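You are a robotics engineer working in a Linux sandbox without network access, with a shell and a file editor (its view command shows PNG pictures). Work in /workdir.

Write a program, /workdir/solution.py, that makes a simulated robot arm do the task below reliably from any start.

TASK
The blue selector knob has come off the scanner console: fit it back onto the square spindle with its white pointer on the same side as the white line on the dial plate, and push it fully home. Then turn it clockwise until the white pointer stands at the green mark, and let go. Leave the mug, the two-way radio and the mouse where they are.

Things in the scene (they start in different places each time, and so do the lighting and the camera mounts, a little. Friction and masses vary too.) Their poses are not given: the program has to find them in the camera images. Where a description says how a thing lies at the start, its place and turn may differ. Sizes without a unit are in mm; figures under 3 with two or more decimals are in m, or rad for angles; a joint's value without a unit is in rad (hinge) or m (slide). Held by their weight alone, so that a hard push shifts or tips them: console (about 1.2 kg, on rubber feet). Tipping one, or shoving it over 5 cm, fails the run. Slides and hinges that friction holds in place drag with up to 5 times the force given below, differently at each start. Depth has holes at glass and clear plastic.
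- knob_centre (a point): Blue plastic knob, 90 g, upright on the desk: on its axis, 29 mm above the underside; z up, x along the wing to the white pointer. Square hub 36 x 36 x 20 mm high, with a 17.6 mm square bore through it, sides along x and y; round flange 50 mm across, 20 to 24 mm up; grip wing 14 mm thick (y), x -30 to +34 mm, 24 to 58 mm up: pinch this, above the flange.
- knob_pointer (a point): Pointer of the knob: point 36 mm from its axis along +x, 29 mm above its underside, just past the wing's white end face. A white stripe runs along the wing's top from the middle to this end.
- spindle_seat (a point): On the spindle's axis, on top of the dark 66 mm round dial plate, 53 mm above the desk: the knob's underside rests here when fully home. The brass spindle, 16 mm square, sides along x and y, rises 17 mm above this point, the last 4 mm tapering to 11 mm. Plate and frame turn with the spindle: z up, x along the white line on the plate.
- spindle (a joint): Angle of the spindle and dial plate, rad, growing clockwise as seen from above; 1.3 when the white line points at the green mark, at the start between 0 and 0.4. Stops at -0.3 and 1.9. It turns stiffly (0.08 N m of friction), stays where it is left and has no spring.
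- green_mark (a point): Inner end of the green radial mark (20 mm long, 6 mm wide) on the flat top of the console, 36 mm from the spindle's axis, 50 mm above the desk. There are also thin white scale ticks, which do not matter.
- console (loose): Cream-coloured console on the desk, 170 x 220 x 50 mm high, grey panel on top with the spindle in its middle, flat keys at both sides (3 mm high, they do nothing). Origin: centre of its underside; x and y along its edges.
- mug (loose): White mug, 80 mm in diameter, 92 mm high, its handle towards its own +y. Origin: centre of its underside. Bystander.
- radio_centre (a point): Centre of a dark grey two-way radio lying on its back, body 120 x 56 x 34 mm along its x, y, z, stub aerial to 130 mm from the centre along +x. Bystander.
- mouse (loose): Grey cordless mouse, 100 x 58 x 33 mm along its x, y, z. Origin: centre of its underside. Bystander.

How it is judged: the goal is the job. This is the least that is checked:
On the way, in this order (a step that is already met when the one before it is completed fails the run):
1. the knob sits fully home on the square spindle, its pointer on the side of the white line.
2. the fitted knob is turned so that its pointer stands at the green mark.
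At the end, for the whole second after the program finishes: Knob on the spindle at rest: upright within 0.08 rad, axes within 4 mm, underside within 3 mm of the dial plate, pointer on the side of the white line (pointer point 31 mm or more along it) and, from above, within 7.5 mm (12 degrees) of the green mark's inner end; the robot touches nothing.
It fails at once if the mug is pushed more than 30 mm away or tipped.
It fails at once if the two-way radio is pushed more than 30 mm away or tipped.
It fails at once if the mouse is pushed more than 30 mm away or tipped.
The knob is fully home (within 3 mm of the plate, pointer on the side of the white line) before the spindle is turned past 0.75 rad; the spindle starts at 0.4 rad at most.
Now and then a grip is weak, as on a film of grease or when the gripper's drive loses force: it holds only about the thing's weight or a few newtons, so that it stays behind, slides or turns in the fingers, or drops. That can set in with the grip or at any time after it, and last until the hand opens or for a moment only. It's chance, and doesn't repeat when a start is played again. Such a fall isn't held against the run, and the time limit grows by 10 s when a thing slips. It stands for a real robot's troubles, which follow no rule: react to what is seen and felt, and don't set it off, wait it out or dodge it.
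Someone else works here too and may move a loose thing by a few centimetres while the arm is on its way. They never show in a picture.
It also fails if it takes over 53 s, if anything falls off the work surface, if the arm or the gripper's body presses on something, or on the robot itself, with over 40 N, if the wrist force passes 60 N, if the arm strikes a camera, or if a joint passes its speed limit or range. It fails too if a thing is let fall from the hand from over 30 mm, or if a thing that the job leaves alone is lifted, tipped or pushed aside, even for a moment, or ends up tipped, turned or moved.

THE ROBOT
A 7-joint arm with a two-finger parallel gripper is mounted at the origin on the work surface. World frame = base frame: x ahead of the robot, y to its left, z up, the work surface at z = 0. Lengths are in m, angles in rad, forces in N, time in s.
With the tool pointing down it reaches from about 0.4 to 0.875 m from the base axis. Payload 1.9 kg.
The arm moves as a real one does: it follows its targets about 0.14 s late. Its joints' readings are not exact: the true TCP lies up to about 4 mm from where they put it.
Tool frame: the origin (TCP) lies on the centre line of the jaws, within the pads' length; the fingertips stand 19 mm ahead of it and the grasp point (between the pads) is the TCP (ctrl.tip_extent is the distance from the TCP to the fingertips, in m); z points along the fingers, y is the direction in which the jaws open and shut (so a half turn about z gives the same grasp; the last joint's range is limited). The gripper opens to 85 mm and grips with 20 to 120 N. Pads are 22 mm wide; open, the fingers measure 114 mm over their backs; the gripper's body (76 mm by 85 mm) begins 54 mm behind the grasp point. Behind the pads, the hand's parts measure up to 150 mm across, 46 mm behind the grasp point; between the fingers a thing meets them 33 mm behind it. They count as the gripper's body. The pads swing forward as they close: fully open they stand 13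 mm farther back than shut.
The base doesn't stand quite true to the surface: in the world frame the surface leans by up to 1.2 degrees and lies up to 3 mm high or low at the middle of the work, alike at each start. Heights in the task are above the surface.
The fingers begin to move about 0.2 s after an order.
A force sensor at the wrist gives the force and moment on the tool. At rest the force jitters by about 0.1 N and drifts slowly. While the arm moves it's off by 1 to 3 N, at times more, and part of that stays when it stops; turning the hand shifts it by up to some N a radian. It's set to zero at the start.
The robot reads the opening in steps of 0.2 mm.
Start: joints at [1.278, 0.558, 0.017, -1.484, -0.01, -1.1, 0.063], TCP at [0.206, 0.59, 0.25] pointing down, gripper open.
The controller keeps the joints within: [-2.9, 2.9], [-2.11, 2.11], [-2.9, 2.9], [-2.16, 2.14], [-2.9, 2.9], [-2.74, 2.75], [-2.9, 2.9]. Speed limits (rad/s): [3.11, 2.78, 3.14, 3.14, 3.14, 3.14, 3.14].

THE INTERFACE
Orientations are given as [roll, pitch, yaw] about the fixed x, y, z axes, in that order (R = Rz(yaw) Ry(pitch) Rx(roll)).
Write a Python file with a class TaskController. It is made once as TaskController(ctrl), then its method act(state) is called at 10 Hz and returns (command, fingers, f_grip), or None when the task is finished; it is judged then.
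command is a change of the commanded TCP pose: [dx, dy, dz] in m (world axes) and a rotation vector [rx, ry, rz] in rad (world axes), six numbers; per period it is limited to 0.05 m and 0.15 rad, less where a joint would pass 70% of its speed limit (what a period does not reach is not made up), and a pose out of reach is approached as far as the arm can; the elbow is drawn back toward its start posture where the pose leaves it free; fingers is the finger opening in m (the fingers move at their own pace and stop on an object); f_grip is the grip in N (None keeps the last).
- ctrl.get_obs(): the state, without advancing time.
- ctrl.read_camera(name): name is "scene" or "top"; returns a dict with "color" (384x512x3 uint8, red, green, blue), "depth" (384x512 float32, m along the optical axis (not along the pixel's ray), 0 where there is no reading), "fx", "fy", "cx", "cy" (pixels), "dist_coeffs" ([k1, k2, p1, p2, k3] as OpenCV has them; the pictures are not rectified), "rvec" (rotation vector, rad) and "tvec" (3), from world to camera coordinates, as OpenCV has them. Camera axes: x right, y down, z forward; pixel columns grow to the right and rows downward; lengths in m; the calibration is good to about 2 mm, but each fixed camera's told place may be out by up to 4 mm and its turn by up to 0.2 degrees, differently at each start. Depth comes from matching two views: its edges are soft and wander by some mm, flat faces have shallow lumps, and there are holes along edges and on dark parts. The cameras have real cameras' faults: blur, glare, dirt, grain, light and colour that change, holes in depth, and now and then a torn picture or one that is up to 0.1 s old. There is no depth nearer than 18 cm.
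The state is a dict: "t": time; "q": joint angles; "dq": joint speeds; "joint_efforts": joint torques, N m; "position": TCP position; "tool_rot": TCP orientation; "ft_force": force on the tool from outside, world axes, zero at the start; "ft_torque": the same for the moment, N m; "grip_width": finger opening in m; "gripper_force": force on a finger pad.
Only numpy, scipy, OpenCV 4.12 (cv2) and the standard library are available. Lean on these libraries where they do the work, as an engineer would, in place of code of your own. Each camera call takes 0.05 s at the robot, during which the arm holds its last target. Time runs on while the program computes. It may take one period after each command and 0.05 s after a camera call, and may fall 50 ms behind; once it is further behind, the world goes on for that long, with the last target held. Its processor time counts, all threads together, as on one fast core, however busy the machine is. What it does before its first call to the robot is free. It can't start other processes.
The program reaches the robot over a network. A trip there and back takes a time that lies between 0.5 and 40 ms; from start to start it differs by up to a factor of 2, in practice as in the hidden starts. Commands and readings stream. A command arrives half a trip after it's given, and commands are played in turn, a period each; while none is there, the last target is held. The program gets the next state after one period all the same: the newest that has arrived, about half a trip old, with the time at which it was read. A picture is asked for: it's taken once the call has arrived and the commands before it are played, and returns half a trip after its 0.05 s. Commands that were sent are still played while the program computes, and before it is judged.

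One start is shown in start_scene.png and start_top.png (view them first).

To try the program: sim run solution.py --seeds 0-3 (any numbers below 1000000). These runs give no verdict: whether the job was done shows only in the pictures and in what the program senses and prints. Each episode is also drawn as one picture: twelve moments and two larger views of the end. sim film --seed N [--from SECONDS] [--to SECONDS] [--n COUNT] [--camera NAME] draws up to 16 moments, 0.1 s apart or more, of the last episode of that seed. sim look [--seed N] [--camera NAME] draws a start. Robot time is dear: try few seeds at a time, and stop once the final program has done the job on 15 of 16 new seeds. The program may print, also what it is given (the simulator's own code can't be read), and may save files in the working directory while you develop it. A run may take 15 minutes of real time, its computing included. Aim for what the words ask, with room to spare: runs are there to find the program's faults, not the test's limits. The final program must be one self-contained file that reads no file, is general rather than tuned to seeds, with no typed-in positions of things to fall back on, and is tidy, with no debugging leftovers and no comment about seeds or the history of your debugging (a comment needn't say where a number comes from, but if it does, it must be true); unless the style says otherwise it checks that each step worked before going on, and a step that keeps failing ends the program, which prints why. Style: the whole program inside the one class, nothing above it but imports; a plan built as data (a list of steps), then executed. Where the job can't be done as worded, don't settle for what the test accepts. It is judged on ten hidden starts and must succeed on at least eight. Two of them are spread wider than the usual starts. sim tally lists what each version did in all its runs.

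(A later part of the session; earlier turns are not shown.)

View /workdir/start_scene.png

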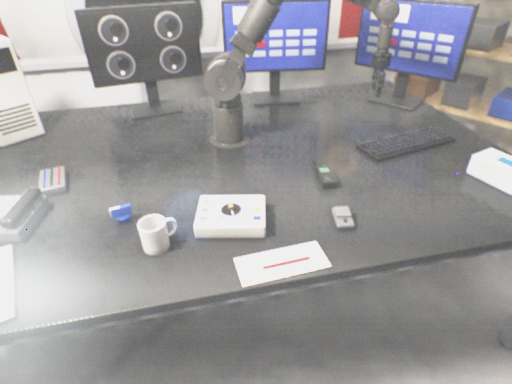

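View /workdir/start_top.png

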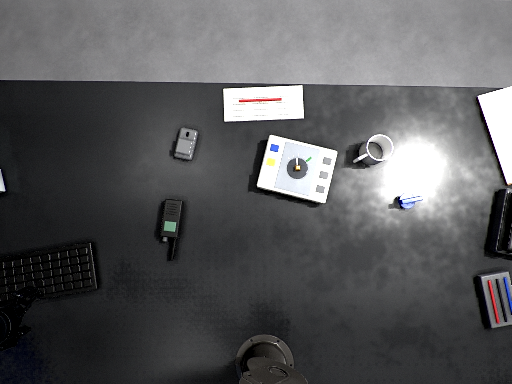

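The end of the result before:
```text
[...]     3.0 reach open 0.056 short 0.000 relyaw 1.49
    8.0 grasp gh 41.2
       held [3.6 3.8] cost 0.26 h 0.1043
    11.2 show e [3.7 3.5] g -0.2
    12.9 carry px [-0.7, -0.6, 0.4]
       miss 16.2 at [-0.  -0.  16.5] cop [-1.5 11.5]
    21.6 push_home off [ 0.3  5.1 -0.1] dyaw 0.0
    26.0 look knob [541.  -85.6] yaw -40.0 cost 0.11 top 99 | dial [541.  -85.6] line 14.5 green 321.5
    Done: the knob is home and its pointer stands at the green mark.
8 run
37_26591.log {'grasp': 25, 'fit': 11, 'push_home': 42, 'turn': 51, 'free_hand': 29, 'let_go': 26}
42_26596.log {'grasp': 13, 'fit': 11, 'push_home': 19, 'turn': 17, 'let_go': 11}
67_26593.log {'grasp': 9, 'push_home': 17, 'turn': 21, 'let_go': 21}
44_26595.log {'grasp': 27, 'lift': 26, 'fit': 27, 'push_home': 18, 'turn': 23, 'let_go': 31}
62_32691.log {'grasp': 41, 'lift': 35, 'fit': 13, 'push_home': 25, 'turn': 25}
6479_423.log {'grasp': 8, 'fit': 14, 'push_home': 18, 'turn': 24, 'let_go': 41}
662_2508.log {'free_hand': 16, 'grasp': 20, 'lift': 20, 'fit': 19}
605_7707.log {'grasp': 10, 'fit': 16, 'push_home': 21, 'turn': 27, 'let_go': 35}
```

```bash
cd /workdir; awk '$1>21.5 && $1<23.8 || $1>31 && $1<35.5' data/run_*26591.log; echo; awk '$1>13 && $1<24' data/run_*_2508.log; sim film --seed 105 --from 17 --to 37 --n 4 --camera scene
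python3 - <<'E'
import glob,numpy as np,cv2
t=[]
for f in sorted(glob.glob('data/run_*_2508_*.npz')):
    if 'show' in f or 'carry' in f:
        d=np.load(f);u=cv2.projectPoints(d['pos'][None]-[0,0,.03],d['rvec'],d['tvec'],d['matrix'],d['dist'])[0].ravel().astype(int)
        t.append(cv2.resize(d['colour'][u[1]-40:u[1]+40,u[0]-40:u[0]+40,::-1],(480,480),interpolation=cv2.INTER_CUBIC))
cv2.imwrite('pics/z.png',np.hstack(t))
E
```

View /workdir/pics/z.png

```text
21.60 push_home e[0.2 0.1 0.8] p[472.5  -7.1  98.3] y0.314/0.314 F[-1.3  1.   1.7] M[ 0.268  0.167 -0.016] w13.8 g17
21.70 push_home e[0.2 0.1 0.8] p[472.5  -7.1  97.9] y0.314/0.314 F[-1.5  1.3  1.8] M[ 0.246  0.161 -0.007] w13.8 g18
21.80 push_home e[0.2 0.1 0.8] p[472.5  -7.1  97.5] y0.314/0.314 F[-1.9  1.7  8.9] M[ 0.377  0.329 -0.009] w13.8 g22
21.90 push_home e[0.3 0.1 1. ] p[472.7  -7.   97.4] y0.314/0.314 F[-3.1  2.6 13.6] M[ 0.511  0.536 -0.01 ] w13.8 g21
22.00 push_home e[0.6 0.2 1. ] p[473.   -7.   97.4] y0.314/0.314 F[-3.2  3.2 17.3] M[ 0.647  0.532 -0.013] w13.9 g18
22.10 push_home e[0.8 0.3 0.9] p[473.2  -6.9  97.3] y0.314/0.314 F[-2.9  3.4 19.9] M[ 0.728  0.542 -0.014] w13.9 g17
22.20 push_home e[ 0.9  0.3 -1.3] p[473.3  -6.9  97.3] y0.314/0.314 F[-2.9  3.9 22. ] M[ 0.815  0.56  -0.018] w13.9 g17
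22.30 turn e[ 0.9  0.2 -1.3] p[473.3  -7.   97.3] y0.314/0.314 F[-3.   5.9 21.1] M[ 1.2    0.565 -0.002] w13.9 g17
22.40 turn e[ 1.   0.2 -1.3] p[473.3  -7.   97.3] y0.314/0.314 F[-3.3  5.9 21.7] M[ 1.224  0.648 -0.01 ] w13.9 g17
22.50 turn e[ 1.   0.3 -1.4] p[473.4  -6.9  97.3] y0.302/0.314 F[-3.1  5.6 22.1] M[1.161 0.653 0.013] w13.9 g17
22.60 turn e[ 1.   0.3 -1.5] p[473.4  -7.   97.3] y0.278/0.307 F[-2.6  4.4 21.5] M[0.919 0.497 0.052] w13.9 g17
22.70 turn e[ 1.   0.4 -1.6] p[473.4  -7.   97.3] y0.242/0.294 F[-1.8  3.  21.2] M[0.718 0.392 0.085] w13.9 g17
22.80 turn e[ 0.6  0.2 -1.5] p[473.   -7.3  97.5] y0.194/0.269 F[-1.1  7.4 12.1] M[1.485 0.246 0.063] w14.1 g11
22.90 turn e[-1.1 -0.1 -1.5] p[471.4  -7.7  97.4] y0.134/0.227 F[-0.8  7.5 17.3] M[1.695 0.172 0.087] w14.1 g16
23.00 turn e[-2.9 -0.3 -1.7] p[469.6  -8.1  97.2] y0.074/0.174 F[-2.  10.5 29.6] M[2.    0.226 0.147] w14.3 g22
23.10 turn e[-3.4 -0.3 -2. ] p[469.1  -8.3  97.2] y0.014/0.116 F[-1.9 10.3 27.4] M[2.031 0.377 0.14 ] w15.6 g20
23.20 turn e[-3.7 -0.3 -2.2] p[468.8  -8.4  97.2] y-0.046/0.057 F[-3.2 10.4 26.2] M[2.096 0.49  0.147] w16.8 g19
23.30 free_hand e[-4.1 -0.4 -2.2] p[468.4  -8.5  97.2] y-0.046/0.001 F[-2.9 11.7 24.1] M[2.255 0.524 0.148] w18.3 g18
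23.40 free_hand e[-3.6  0.  -2. ] p[468.9  -8.1  97.5] y-0.046/-0.024 F[-2.8 12.9 26.4] M[2.458 0.475 0.367] w14.3 g81
23.50 free_hand e[-3.8 -0.5 -2.1] p[468.7  -8.6  97.4] y-0.046/-0.035 F[-0.2  1.   0.1] M[ 0.043 -0.     0.002] w23.8 g0
23.60 free_hand e[-3.9 -0.6 -2.3] p[468.6  -8.7  97.1] y-0.046/-0.039 F[-0.3  0.5  0.1] M[ 0.026 -0.007 -0.002] w33.9 g0
23.70 free_hand e[-3.6 -0.6 -6.7] p[468.9  -8.7  97.2] y-0.046/-0.041 F[-0.5  0.8 -0.2] M[ 0.029 -0.003  0.008] w34.0 g0
31.07 grasp e[0.1 0.3 0.8] p[471.3  -8.1  99.1] y0.153/0.151 F[-0.1 -0.1  0.4] M[ 0.009  0.005 -0.007] w17.0 g0
31.17 grasp e[0.1 0.3 0.8] p[471.4  -8.1  98.6] y0.153/0.151 F[-0.4  0.3  0.5] M[ 0.018 -0.003  0.003] w17.0 g0
31.27 grasp e[0.1 0.2 0.8] p[471.4  -8.1  98.1] y0.153/0.152 F[-0.3 -0.   0.4] M[ 0.007 -0.007 -0.   ] w17.0 g0
31.37 grasp e[0.1 0.2 0.8] p[471.4  -8.2  97.6] y0.153/0.152 F[-0.4 -0.1  0.2] M[ 0.011 -0.005 -0.003] w17.0 g0
31.47 grasp e[0.2 0.2 1.1] p[471.4  -8.2  97.3] y0.153/0.153 F[-1.7  1.5 12.6] M[ 0.277  0.284 -0.013] w17.0 g6
31.57 grasp e[ 0.2  0.2 -1.4] p[471.4  -8.2  97.3] y0.153/0.153 F[-2.6  1.8 16.3] M[ 0.332  0.465 -0.008] w17.0 g8
31.67 grasp e[ 0.2  0.2 -1.4] p[471.4  -8.2  97.3] y0.153/0.153 F[-2.6  1.7 16.2] M[ 0.329  0.461 -0.008] w17.0 g8
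31.77 grasp e[ 0.2  0.2 -1.4] p[471.4  -8.2  97.3] y0.153/0.153 F[-2.5  1.7 16.3] M[ 0.324  0.469 -0.012] w17.0 g8
31.87 grasp e[ 0.3  0.5 -1.3] p[471.5  -7.9  97.3] y0.153/0.153 F[-2.9  6.7 24.9] M[1.175 0.571 0.009] w13.6 g42
31.97 grasp e[ 0.3  0.4 -1.3] p[471.5  -7.9  97.3] y0.153/0.153 F[-2.9  7.2 24.6] M[1.402 0.585 0.02 ] w13.6 g42
32.07 grasp e[ 0.3  0.4 -1.3] p[471.5  -7.9  97.3] y0.153/0.153 F[-3.   7.2 24.6] M[1.409 0.576 0.026] w13.6 g42
32.17 push_home e[ 0.3  0.4 -1.3] p[471.5  -7.9  97.3] y0.153/0.153 F[-2.9  7.2 24.8] M[1.397 0.579 0.022] w13.6 g42
32.27 turn e[ 0.3  0.4 -1.3] p[471.5  -7.9  97.4] y0.153/0.153 F[-3.7  8.2 30.9] M[ 1.617  0.76  -0.006] w13.0 g89
32.37 turn e[ 0.3  0.4 -1.3] p[471.5  -7.9  97.3] y0.153/0.153 F[-3.7  8.3 31.3] M[ 1.667  0.749 -0.009] w13.0 g89
32.47 turn e[ 0.3  0.4 -1.6] p[471.5  -7.9  97.3] y0.141/0.153 F[-3.8  8.5 31.4] M[1.667 0.76  0.   ] w13.0 g89
32.57 turn e[ 0.3  0.4 -1.9] p[471.5  -7.9  97.4] y0.117/0.149 F[-3.8  7.6 31.1] M[1.508 0.714 0.156] w13.0 g89
32.67 turn e[ 0.2  0.7 -2.3] p[471.5  -7.7  97.3] y0.081/0.132 F[-1.9 -0.1 33.5] M[-0.123  0.384  0.16 ] w13.0 g90
32.77 turn e[-0.2  0.6 -2.5] p[471.   -7.8  97.5] y0.033/0.101 F[ 7.   2.4 12.6] M[ 0.288 -1.528  0.236] w13.0 g87
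32.87 turn e[-1.4  0.4 -2.4] p[469.9  -8.   97.6] y-0.027/0.060 F[6.3 1.7 7.5] M[ 0.18  -1.395  0.384] w13.0 g86
32.97 turn e[-1.9  0.2 -2.3] p[469.3  -8.1  97.7] y-0.087/0.008 F[6.1 0.4 4.7] M[ 0.007 -1.332  0.378] w13.0 g85
33.07 turn e[-2.   0.  -2.4] p[469.3  -8.3  97.6] y-0.147/-0.050 F[5.3 0.7 8.3] M[ 0.052 -1.317  0.387] w13.0 g86
33.17 turn e[-2.  -0.1 -2.4] p[469.2  -8.5  97.6] y-0.207/-0.110 F[6.3 0.5 8.9] M[-0.037 -1.31   0.388] w13.0 g86
33.27 turn e[-2.  -0.3 -2.4] p[469.2  -8.6  97.6] y-0.267/-0.170 F[ 6.  -0.2  9.1] M[-0.119 -1.298  0.384] w13.0 g86
33.37 turn e[-2.  -0.4 -2.3] p[469.2  -8.8  97.6] y-0.327/-0.230 F[6.2 0.2 9.8] M[-0.205 -1.279  0.383] w13.0 g86
33.47 turn e[-2.1 -0.6 -2.3] p[469.2  -8.9  97.6] y-0.387/-0.290 F[ 5.7 -0.1  9.6] M[-0.272 -1.243  0.388] w13.0 g86
33.57 turn e[-2.1 -0.7 -2.3] p[469.1  -9.1  97.6] y-0.447/-0.350 F[ 5.3 -1.6 10.8] M[-0.34  -1.222  0.386] w13.0 g87
33.67 turn e[-2.2 -0.9 -2.3] p[469.1  -9.2  97.6] y-0.507/-0.410 F[ 5.4 -1.  11.2] M[-0.394 -1.185  0.392] w13.0 g87
33.77 turn e[-2.2 -1.  -2.3] p[469.   -9.4  97.7] y-0.567/-0.471 F[ 4.7 -1.  11.2] M[-0.458 -1.132  0.385] w13.0 g87
33.87 turn e[-2.3 -1.2 -2.3] p[468.9  -9.5  97.7] y-0.627/-0.531 F[ 5.4 -2.1 12.1] M[-0.527 -1.096  0.387] w13.0 g87
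33.97 turn e[-2.4 -1.3 -2.3] p[468.9  -9.7  97.7] y-0.687/-0.591 F[ 4.9 -1.6 12.4] M[-0.578 -1.025  0.385] w13.0 g87
34.07 turn e[-2.5 -1.4 -2.3] p[468.8  -9.8  97.7] y-0.747/-0.651 F[ 4.3 -2.7 12.4] M[-0.621 -0.964  0.385] w13.0 g87
34.17 turn e[-2.6 -1.6 -2.3] p[468.7  -9.9  97.7] y-0.807/-0.711 F[ 4.  -2.4 13. ] M[-0.672 -0.895  0.385] w13.0 g87
34.27 turn e[-2.7 -1.7 -2.3] p[468.6 -10.   97.7] y-0.867/-0.771 F[ 3.5 -3.1 13.9] M[-0.707 -0.823  0.385] w13.0 g87
34.37 turn e[-2.8 -1.8 -2.3] p[468.4 -10.2  97.7] y-0.927/-0.832 F[ 3.4 -3.  15.4] M[-0.736 -0.748  0.388] w13.0 g87
34.47 turn e[-2.9 -1.9 -2.3] p[468.3 -10.3  97.7] y-0.987/-0.892 F[ 2.6 -2.4 16.1] M[-0.769 -0.662  0.386] w13.0 g88
34.57 turn e[-3.  -2.  -2.3] p[468.2 -10.4  97.7] y-1.028/-0.951 F[ 2.6 -2.  16.6] M[-0.702 -0.576  0.388] w13.0 g88
34.67 turn e[-3.1 -2.1 -2.3] p[468.1 -10.4  97.6] y-1.050/-0.999 F[ 1.7 -2.2 17.9] M[-0.646 -0.481  0.383] w13.0 g88
34.77 turn e[-3.2 -2.1 -2.3] p[468.  -10.5  97.6] y-1.063/-1.031 F[ 2.1 -2.1 18.5] M[-0.692 -0.42   0.374] w13.0 g88
34.87 turn e[-3.3 -2.1 -2.3] p[468.  -10.5  97.6] y-1.063/-1.051 F[ 1.4 -2.9 18.8] M[-0.813 -0.249  0.374] w13.0 g88
34.97 let_go e[-3.3 -2.1 -2.3] p[468.  -10.5  97.6] y-1.063/-1.062 F[ 0.5 -3.4 18.8] M[-0.907 -0.101  0.377] w13.0 g88
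35.07 let_go e[-3.3 -2.1 -2.4] p[468.  -10.4  97.6] y-1.063/-1.069 F[-0.6 -8.  22.7] M[-1.886  0.151  0.384] w13.0 g89
35.17 let_go e[-3.1 -1.1 -2.9] p[468.1  -9.5  97.1] y-1.063/-1.072 F[ 1.1 -2.3 26.4] M[-0.625 -0.291  0.011] w22.4 g13
35.27 let_go e[-3.1  0.4 -3.6] p[468.2  -7.9  96.3] y-1.063/-1.071 F[-0.3  0.8  0.3] M[ 0.015 -0.003 -0.006] w37.4 g0
35.37 let_go e[-2.8  1.1 -9.3] p[468.5  -7.2  96.2] y-1.063/-1.068 F[-0.2  0.3 -0.5] M[0.011 0.006 0.011] w40.0 g0
35.47 let_go e[ -1.9   0.2 -16.9] p[469.3  -8.1  99.7] y-1.063/-1.067 F[ 0.2 -0.  -0.6] M[-0.002 -0.033 -0.002] w40.0 g0

13.10 grasp e[0.1 0.5 0.8] p[463.  336.2  42.5] y1.078/1.077 F[ 0.4 -0.3  0.1] M[-0.005  0.015 -0.009] w17.0 g0
13.20 grasp e[0.2 0.5 0.8] p[463.  336.2  42.1] y1.078/1.077 F[ 0.2  0.  -0.1] M[-0.004  0.01  -0.008] w17.0 g0
13.30 grasp e[0.3 0.5 0.8] p[463.1 336.3  41.6] y1.078/1.077 F[ 0.2 -0.1  0.1] M[0.004 0.011 0.001] w17.0 g0
13.40 grasp e[0.3 0.5 1.2] p[463.1 336.3  41.5] y1.078/1.077 F[-1.2  0.3 12.3] M[0.039 0.289 0.001] w17.0 g6
13.50 grasp e[ 0.3  0.5 -1.3] p[463.1 336.3  41.5] y1.078/1.077 F[-2.8 -0.6 15.3] M[-0.128  0.624  0.001] w17.0 g8
13.60 grasp e[ 0.3  0.5 -1.3] p[463.1 336.3  41.5] y1.078/1.077 F[-2.9 -0.4 15.4] M[-0.13   0.631 -0.005] w17.0 g8
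13.70 grasp e[ 0.3  0.5 -1.3] p[463.1 336.3  41.5] y1.078/1.077 F[-2.7 -0.6 15.4] M[-0.135  0.627 -0.005] w17.0 g8
13.80 grasp e[ 0.4  0.6 -1.2] p[463.2 336.4  41.5] y1.078/1.077 F[ 0.2  1.3 19.4] M[ 0.162 -0.022 -0.017] w14.3 g29
13.90 grasp e[ 0.4  0.6 -1.2] p[463.2 336.4  41.5] y1.078/1.077 F[-0.4  2.1 20.4] M[ 0.309  0.113 -0.013] w14.3 g29
14.00 grasp e[ 0.4  0.6 -1.2] p[463.2 336.4  41.5] y1.078/1.077 F[-0.4  2.1 20.4] M[ 0.293  0.109 -0.013] w14.3 g29
14.10 lift e[ 0.4  0.6 -4.7] p[463.2 336.4  41.5] y1.078/1.077 F[-0.5  2.  20.3] M[ 0.291  0.094 -0.014] w14.3 g29
14.20 lift e[  0.3   0.5 -11.4] p[463.1 336.3  41.6] y1.078/1.077 F[-0.2 -0.1  1.3] M[-0.03   0.049  0.007] w13.8 g27
14.30 lift e[ -1.5  -0.7 -18.9] p[461.4 335.1  44.5] y1.078/1.077 F[-0.2 -0.4 -2.1] M[ 0.013 -0.001  0.001] w13.8 g29
14.40 lift e[ -3.   -1.5 -24. ] p[459.9 334.2  53. ] y1.078/1.077 F[-0.   0.4 -1.7] M[ 0.019 -0.006 -0.008] w13.8 g29
14.50 lift e[ -4.6  -2.4 -28.4] p[458.2 333.4  65.8] y1.078/1.077 F[-0.5 -0.8 -2.4] M[-0.04   0.056 -0.009] w13.8 g29
14.60 lift e[ -3.5  -1.3 -28.7] p[459.3 334.5  82.6] y1.078/1.077 F[-0.1 -0.4 -1.4] M[ 0.038 -0.034  0.004] w13.8 g29
14.70 lift e[ -2.4  -1.1 -24.9] p[460.4 334.6 100.1] y1.078/1.074 F[-0.4  0.1 -0.2] M[ 0.021 -0.009 -0.014] w13.8 g29
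14.80 lift e[ -2.2  -1.  -19.6] p[460.7 334.7 115.7] y1.078/1.072 F[ 1.1  0.2 -1. ] M[-0.005  0.033 -0.006] w13.8 g29
14.90 lift e[ -0.9  -0.8 -13.5] p[461.9 335.  128.6] y1.078/1.073 F[ 0.2 -0.6 -1.1] M[ 0.012 -0.006 -0.01 ] w13.8 g29
15.00 lift e[-0.4 -0.3 -8. ] p[462.5 335.5 137.6] y1.078/1.075 F[ 0.8 -0.1 -1.6] M[-0.01   0.025 -0.   ] w13.8 g29
15.10 show e[-3.2 -4.6 -2.6] p[462.6 336.  142.9] y1.067/1.075 F[ 0.  -0.5 -1.2] M[-0.019  0.028 -0.006] w13.8 g29
15.20 show e[ -7.2 -11.3   0.8] p[464.6 338.9 146.2] y1.044/1.068 F[-0.  -0.6 -0.7] M[-0.036  0.035 -0.002] w13.8 g29
15.30 show e[-10.7 -18.4   4. ] p[469.8 346.5 149.3] y1.011/1.052 F[-0.5 -0.4  0.4] M[-0.02   0.021 -0.017] w13.8 g29
15.40 show e[-14.7 -26.5   4. ] p[476.9 358.2 149.2] y0.967/1.025 F[-0.6 -0.9 -1.6] M[-0.03   0.019 -0.008] w13.8 g29
15.50 show e[-13.3 -25.5   3.4] p[486.4 374.3 148.6] y0.933/0.989 F[ 0.   0.2 -1.1] M[ 0.019  0.002 -0.011] w13.8 g29
15.60 show e[ -9.3 -19.6   2.4] p[495.5 390.5 147.5] y0.911/0.954 F[ 1.8  0.4 -0.9] M[ 0.052 -0.04   0.001] w13.8 g29
15.70 show e[ -5.  -12.6   1.6] p[502.4 402.6 146.7] y0.900/0.925 F[ 0.6  0.8 -1.8] M[ 0.068 -0.024 -0.006] w13.8 g29
15.80 show e[-0.3 -5.7  1.4] p[507.1 409.5 146.5] y0.900/0.907 F[-0.2 -0.9 -0.6] M[ 0.059 -0.041 -0.019] w13.8 g29
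15.90 show e[ 1.6 -3.3  1.3] p[509.  411.9 146.3] y0.900/0.899 F[ 0.5 -0.  -1.4] M[ 0.006 -0.019  0.002] w13.8 g29
16.00 show e[ 0.6 -1.   1.2] p[508.  414.3 146.2] y0.900/0.900 F[-0.2  0.3 -0.8] M[ 0.032 -0.006 -0.006] w13.8 g29
16.54 show e[-0.6  1.2  0.7] p[506.9 416.5 145.7] y0.900/0.902 F[ 0.2  0.2 -0.8] M[ 0.016 -0.    -0.006] w13.8 g29
16.64 carry e[-4.2  9.3  0.5] p[507.4 416.  145.6] y0.888/0.900 F[-0.2  0.2 -1.5] M[ 0.047  0.025 -0.009] w13.8 g29
16.74 carry e[-9.  23.1  0.3] p[510.3 412.4 145.6] y0.863/0.893 F[-0.1  1.4 -1.6] M[ 0.059  0.054 -0.006] w13.8 g29
16.84 carry e[-13.3  39.   -1.1] p[516.6 402.3 144.3] y0.826/0.879 F[ 0.7  0.8 -0.6] M[ 0.131 -0.011 -0.016] w13.8 g29
16.94 carry e[-17.4  52.4  -3.2] p[524.7 380.5 142.5] y0.777/0.856 F[-0.4  1.5 -1. ] M[ 0.111  0.05  -0.007] w13.8 g29
17.04 carry e[-17.3  65.6  -2.6] p[536.9 349.4 143.4] y0.716/0.814 F[-0.5  1.7 -0.6] M[ 0.1    0.    -0.008] w13.8 g29
17.14 carry e[-13.3  71.1  -2.2] p[549.4 310.8 144.1] y0.655/0.761 F[ 0.3 -0.4 -1.4] M[ 0.063 -0.017 -0.01 ] w13.8 g29
17.24 carry e[-7.8 71.4 -1.9] p[560.1 267.1 144.6] y0.594/0.700 F[ 1.2  0.3 -2. ] M[ 0.023 -0.033 -0.006] w13.8 g29
17.34 carry e[-2.1 62.  -1.7] p[567.5 222.8 145.1] y0.545/0.639 F[ 1.4  0.7 -3.3] M[-0.021 -0.041 -0.003] w13.8 g29
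17.44 carry e[ 1.8 47.9 -1.4] p[571.2 182.9 145.6] y0.508/0.583 F[ 0.2 -0.3 -0.3] M[-0.063 -0.025 -0.   ] w13.8 g29
17.54 carry e[ 3.5 33.5 -1.1] p[572.2 151.4 146. ] y0.483/0.539 F[ 1.  -1.3 -0.4] M[-0.068 -0.016 -0.003] w13.8 g29
17.64 carry e[ 3.6 19.6 -1. ] p[571.7 129.  146.2] y0.471/0.506 F[ 1.2 -0.5 -1.2] M[-0.068 -0.021 -0.001] w13.8 g29
17.74 carry e[ 2.1  6.2 -0.9] p[570.2 115.6 146.3] y0.471/0.484 F[ 0.8 -1.  -1. ] M[-0.063  0.002 -0.009] w13.8 g29
17.84 carry e[ 1.2  1.  -0.4] p[569.3 110.4 146.8] y0.471/0.475 F[ 0.4 -0.4 -1. ] M[-0.015 -0.003 -0.013] w13.8 g29
18.24 fit e[ 0.3 -1.2  1.5] p[568.4 108.2 147.4] y0.471/0.470 F[ 0.3 -0.2 -1.1] M[ 0.03   0.004 -0.019] w13.8 g29
18.34 fit e[ 0.2 -0.6  3.2] p[568.4 108.8 146.8] y0.471/0.469 F[-0.  -0.3 -1.1] M[ 0.018  0.007 -0.011] w13.8 g29
18.44 fit e[0.3 0.6 5.7] p[568.4 110.  145.7] y0.471/0.469 F[ 0.3 -0.5 -1. ] M[ 0.026 -0.002 -0.013] w13.8 g29
18.54 fit e[0.6 1.3 9.2] p[568.7 110.7 144.4] y0.471/0.468 F[ 0.4 -0.1 -0.8] M[0.002 0.026 0.003] w13.8 g29
18.64 fit e[ 0.8  1.4 10.2] p[568.9 110.8 140.9] y0.471/0.467 F[ 0.6 -0.2 -0.6] M[ 0.012  0.002 -0.013] w13.8 g29
18.74 fit e[0.5 0.9 7.8] p[568.6 110.2 135.1] y0.471/0.469 F[ 0.5 -0.  -1. ] M[ 0.01   0.001 -0.019] w13.8 g29
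18.84 fit e[0.1 0.5 5.1] p[568.2 109.9 129.8] y0.471/0.470 F[ 0.8  0.5 -0.8] M[0.007 0.001 0.003] w13.8 g29
18.94 fit e[-0.   0.4  3.4] p[568.1 109.7 126.3] y0.471/0.470 F[ 0.2  0.2 -1.4] M[0.013 0.001 0.003] w13.8 g29
19.04 fit e[0.  0.3 2.6] p[568.2 109.7 124.1] y0.471/0.471 F[ 0.6  0.1 -1.7] M[ 0.01   0.005 -0.002] w13.8 g29
19.14 fit e[0.1 0.3 2.1] p[568.2 109.7 122.5] y0.471/0.471 F[ 0.2 -0.5 -1.5] M[ 0.016 -0.002 -0.011] w13.8 g29
19.24 fit e[0.1 0.3 1.6] p[568.3 109.6 121.2] y0.471/0.471 F[ 0.  -0.4 -1.4] M[ 0.011  0.001 -0.009] w13.8 g29
19.34 fit e[0.1 0.3 1.2] p[568.3 109.6 120.2] y0.471/0.471 F[ 0.8 -0.1 -1.5] M[ 0.014  0.017 -0.003] w13.8 g29
19.44 fit e[0.1 0.2 1. ] p[568.3 109.6 119.5] y0.471/0.471 F[ 0.3 -0.6 -1. ] M[ 0.019 -0.004 -0.012] w13.8 g29
19.54 fit e[0.1 0.2 0.9] p[568.3 109.6 118.9] y0.471/0.471 F[ 0.2 -0.6 -1.2] M[ 0.016 -0.003 -0.013] w13.8 g29
19.64 fit e[0.2 0.2 0.9] p[568.3 109.6 118.4] y0.471/0.471 F[-0.  -0.5 -1.2] M[ 0.022  0.    -0.025] w13.8 g29
19.74 fit e[0.2 0.2 0.9] p[568.3 109.6 117.8] y0.471/0.471 F[ 0.1 -0.3 -1.1] M[ 0.022 -0.002 -0.014] w13.8 g29
19.84 fit e[0.1 0.2 0.8] p[568.3 109.6 117.3] y0.471/0.471 F[ 0.5 -0.1 -1.2] M[ 0.015  0.003 -0.015] w13.8 g29
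19.94 fit e[0.1 0.2 0.8] p[568.3 109.6 116.8] y0.471/0.471 F[ 0.3 -0.  -1.5] M[ 0.008  0.012 -0.001] w13.8 g29
20.04 fit e[0.1 0.2 0.8] p[568.3 109.6 116.3] y0.471/0.471 F[ 0.2  0.1 -1.3] M[ 0.013  0.007 -0.003] w13.8 g29
20.14 fit e[0.1 0.2 0.8] p[568.3 109.6 115.8] y0.471/0.471 F[ 0.4 -0.  -1.3] M[ 0.007  0.011 -0.002] w13.8 g29
20.24 fit e[0.1 0.2 0.8] p[568.3 109.6 115.3] y0.471/0.471 F[ 0.5 -0.2 -0.9] M[ 0.012  0.002 -0.006] w13.8 g29
20.34 fit e[0.1 0.2 0.8] p[568.3 109.6 114.8] y0.471/0.471 F[ 0.3 -0.3 -1.2] M[0.011 0.014 0.005] w13.8 g29
20.44 fit e[0.1 0.2 0.8] p[568.3 109.6 114.3] y0.471/0.471 F[ 0.4 -0.2 -0.9] M[ 0.012 -0.007 -0.002] w13.8 g29
20.54 fit e[0.1 0.2 0.8] p[568.3 109.6 113.8] y0.471/0.471 F[ 0.4 -0.  -1.5] M[ 0.011  0.017 -0.007] w13.8 g29
20.64 fit e[0.2 0.2 1. ] p[568.3 109.6 113.4] y0.471/0.471 F[-0.2 -0.1  3. ] M[ 0.02   0.172 -0.023] w13.8 g30
20.74 fit e[0.3 0.2 1.1] p[568.4 109.6 113.2] y0.471/0.471 F[-1.   0.1  6.8] M[ 0.013  0.347 -0.038] w13.8 g31
20.84 fit e[0.3 0.2 1.2] p[568.5 109.6 113. ] y0.471/0.471 F[-1.6  0.4 10. ] M[-0.002  0.494 -0.042] w13.8 g32
20.94 fit e[0.4 0.2 1.2] p[568.5 109.6 112.8] y0.471/0.471 F[-1.9  0.6 12.6] M[ 0.002  0.61  -0.054] w13.8 g32
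21.04 fit e[0.4 0.2 1.1] p[568.6 109.6 112.7] y0.471/0.471 F[-2.5  0.7 14.9] M[-0.     0.707 -0.059] w13.8 g33
21.14 fit e[0.5 0.2 1. ] p[568.6 109.6 112.6] y0.471/0.471 F[-2.8  0.6 16.9] M[ 0.003  0.782 -0.068] w13.8 g34
21.24 fit e[ 0.5  0.2 -1.4] p[568.6 109.6 112.5] y0.471/0.471 F[-3.3  0.9 18.4] M[-0.003  0.863 -0.067] w13.8 g34
21.34 fit e[ 0.1 -0.  -9.1] p[568.7 109.6 112.4] y0.471/0.471 F[-3.8  1.2 18.7] M[ 0.025  1.029 -0.085] w13.8 g34
21.44 fit e[ 3.7  2.5 -8.2] p[568.  109.4 113.4] y0.471/0.472 F[ 0.1 -0.  -1.4] M[ 0.006  0.019 -0.004] w13.8 g29
21.54 fit e[ 2.4  1.7 -5.1] p[566.8 108.5 116.5] y0.471/0.471 F[ 0.6 -0.4 -0.4] M[ 0.013 -0.018 -0.01 ] w13.8 g29
21.64 fit e[ 0.8  0.5 -2.3] p[565.2 107.4 119.3] y0.471/0.470 F[ 0.3 -0.1 -1.1] M[ 0.007  0.024 -0.015] w13.8 g29
21.74 fit e[ 0.6 -0.1  0.4] p[565.  106.8 120.7] y0.471/0.469 F[ 0.6 -0.3 -1.3] M[ 0.008  0.017 -0.004] w13.8 g29
21.84 fit e[0.2 0.1 1.9] p[564.6 106.9 120.6] y0.471/0.470 F[ 0.5 -0.2 -0.8] M[ 0.007  0.001 -0.006] w13.8 g29
21.94 fit e[-0.4  0.3  2.8] p[564.  107.2 120.2] y0.471/0.471 F[ 0.2 -0.3 -1.1] M[ 0.015  0.007 -0.005] w13.8 g29
22.04 fit e[-0.6  0.2  3.4] p[563.8 107.1 119.8] y0.471/0.472 F[ 0.2 -0.1 -1.3] M[ 0.014  0.02  -0.014] w13.8 g29
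22.14 fit e[0.2 0.3 3.8] p[564.5 107.2 119.5] y0.471/0.472 F[ 0.7 -0.4 -0.8] M[ 0.013  0.005 -0.012] w13.8 g29
22.24 fit e[0.4 0.3 3.2] p[564.7 107.2 118.4] y0.471/0.472 F[ 0.9 -0.5 -0.6] M[ 0.011  0.002 -0.007] w13.8 g29
22.34 fit e[0.2 0.3 2.1] p[564.5 107.2 116.8] y0.471/0.472 F[ 0.1 -0.5 -1. ] M[ 0.015  0.011 -0.006] w13.8 g29
22.44 fit e[0.1 0.2 1.3] p[564.4 107.1 115.5] y0.471/0.472 F[ 0.2 -0.2 -0.9] M[ 0.018 -0.001 -0.018] w13.8 g29
22.54 fit e[0.1 0.2 1. ] p[564.4 107.1 114.7] y0.471/0.471 F[ 0.4  0.1 -0.9] M[0.012 0.002 0.005] w13.8 g29
22.64 fit e[0.1 0.2 1. ] p[564.5 107.1 114.1] y0.471/0.471 F[ 0.3  0.1 -1. ] M[0.009 0.002 0.006] w13.8 g29
22.74 fit e[0.1 0.2 1. ] p[564.5 107.1 113.6] y0.471/0.471 F[-0.2  0.2  2.6] M[ 0.035  0.097 -0.004] w13.8 g29
22.84 fit e[0.2 0.2 1.2] p[564.6 107.1 113.5] y0.471/0.471 F[-2.2  0.7  8.7] M[ 0.071  0.457 -0.006] w13.8 g31
22.94 fit e[0.4 0.2 1.4] p[564.7 107.1 113.4] y0.471/0.471 F[-3.2  0.6 11.6] M[ 0.046  0.664 -0.019] w13.8 g31
23.04 fit e[0.5 0.2 1.4] p[564.9 107.1 113.3] y0.471/0.471 F[-3.6  0.3 13.8] M[ 0.007  0.713 -0.024] w13.8 g32
23.14 fit e[0.7 0.2 1.5] p[565.1 107.1 113.3] y0.471/0.471 F[-3.5  0.3 14.4] M[-0.003  0.795 -0.022] w13.8 g32
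23.24 fit e[ 0.8  0.2 -1.3] p[565.1 107.  113.3] y0.471/0.471 F[-2.5  0.6 14.5] M[ 0.023  0.594 -0.004] w13.8 g32
23.34 fit e[ 0.1 -0.  -9. ] p[565.2 107.  113.3] y0.471/0.471 F[-3.3  0.7 15. ] M[ 0.063  0.755 -0.017] w13.8 g32
23.44 fit e[-1.4  4.3 -8.3] p[564.1 106.7 114. ] y0.471/0.472 F[ 0.2 -0.3 -0.7] M[ 0.033 -0.003 -0.004] w13.8 g29
23.54 fit e[-2.6  2.  -5.9] p[562.9 104.4 116.4] y0.471/0.469 F[ 0.4 -0.9 -1.4] M[ 0.035  0.015 -0.032] w13.8 g29
23.64 fit e[-2.3 -0.2 -3.6] p[563.2 102.2 118.7] y0.471/0.469 F[ 0.2 -0.4 -0.5] M[-0.006 -0.015 -0.007] w13.8 g29
23.74 fit e[-2.2 -0.7 -1.2] p[563.3 101.8 119.9] y0.471/0.469 F[ 0.1 -0.6 -1. ] M[ 0.018  0.002 -0.018] w13.8 g29
23.84 fit e[-2.1 -0.5  0.7] p[563.4 102.  120.1] y0.471/0.470 F[-0.1 -0.4 -1.1] M[ 0.013 -0.004 -0.02 ] w13.8 g29
23.94 fit e[-2.1 -0.3  1.9] p[563.4 102.1 120.1] y0.471/0.471 F[-0.  -0.5 -1.1] M[ 0.021 -0.007 -0.018] w13.8 g29
picture: /workdir/pics/part_1_105.png
```

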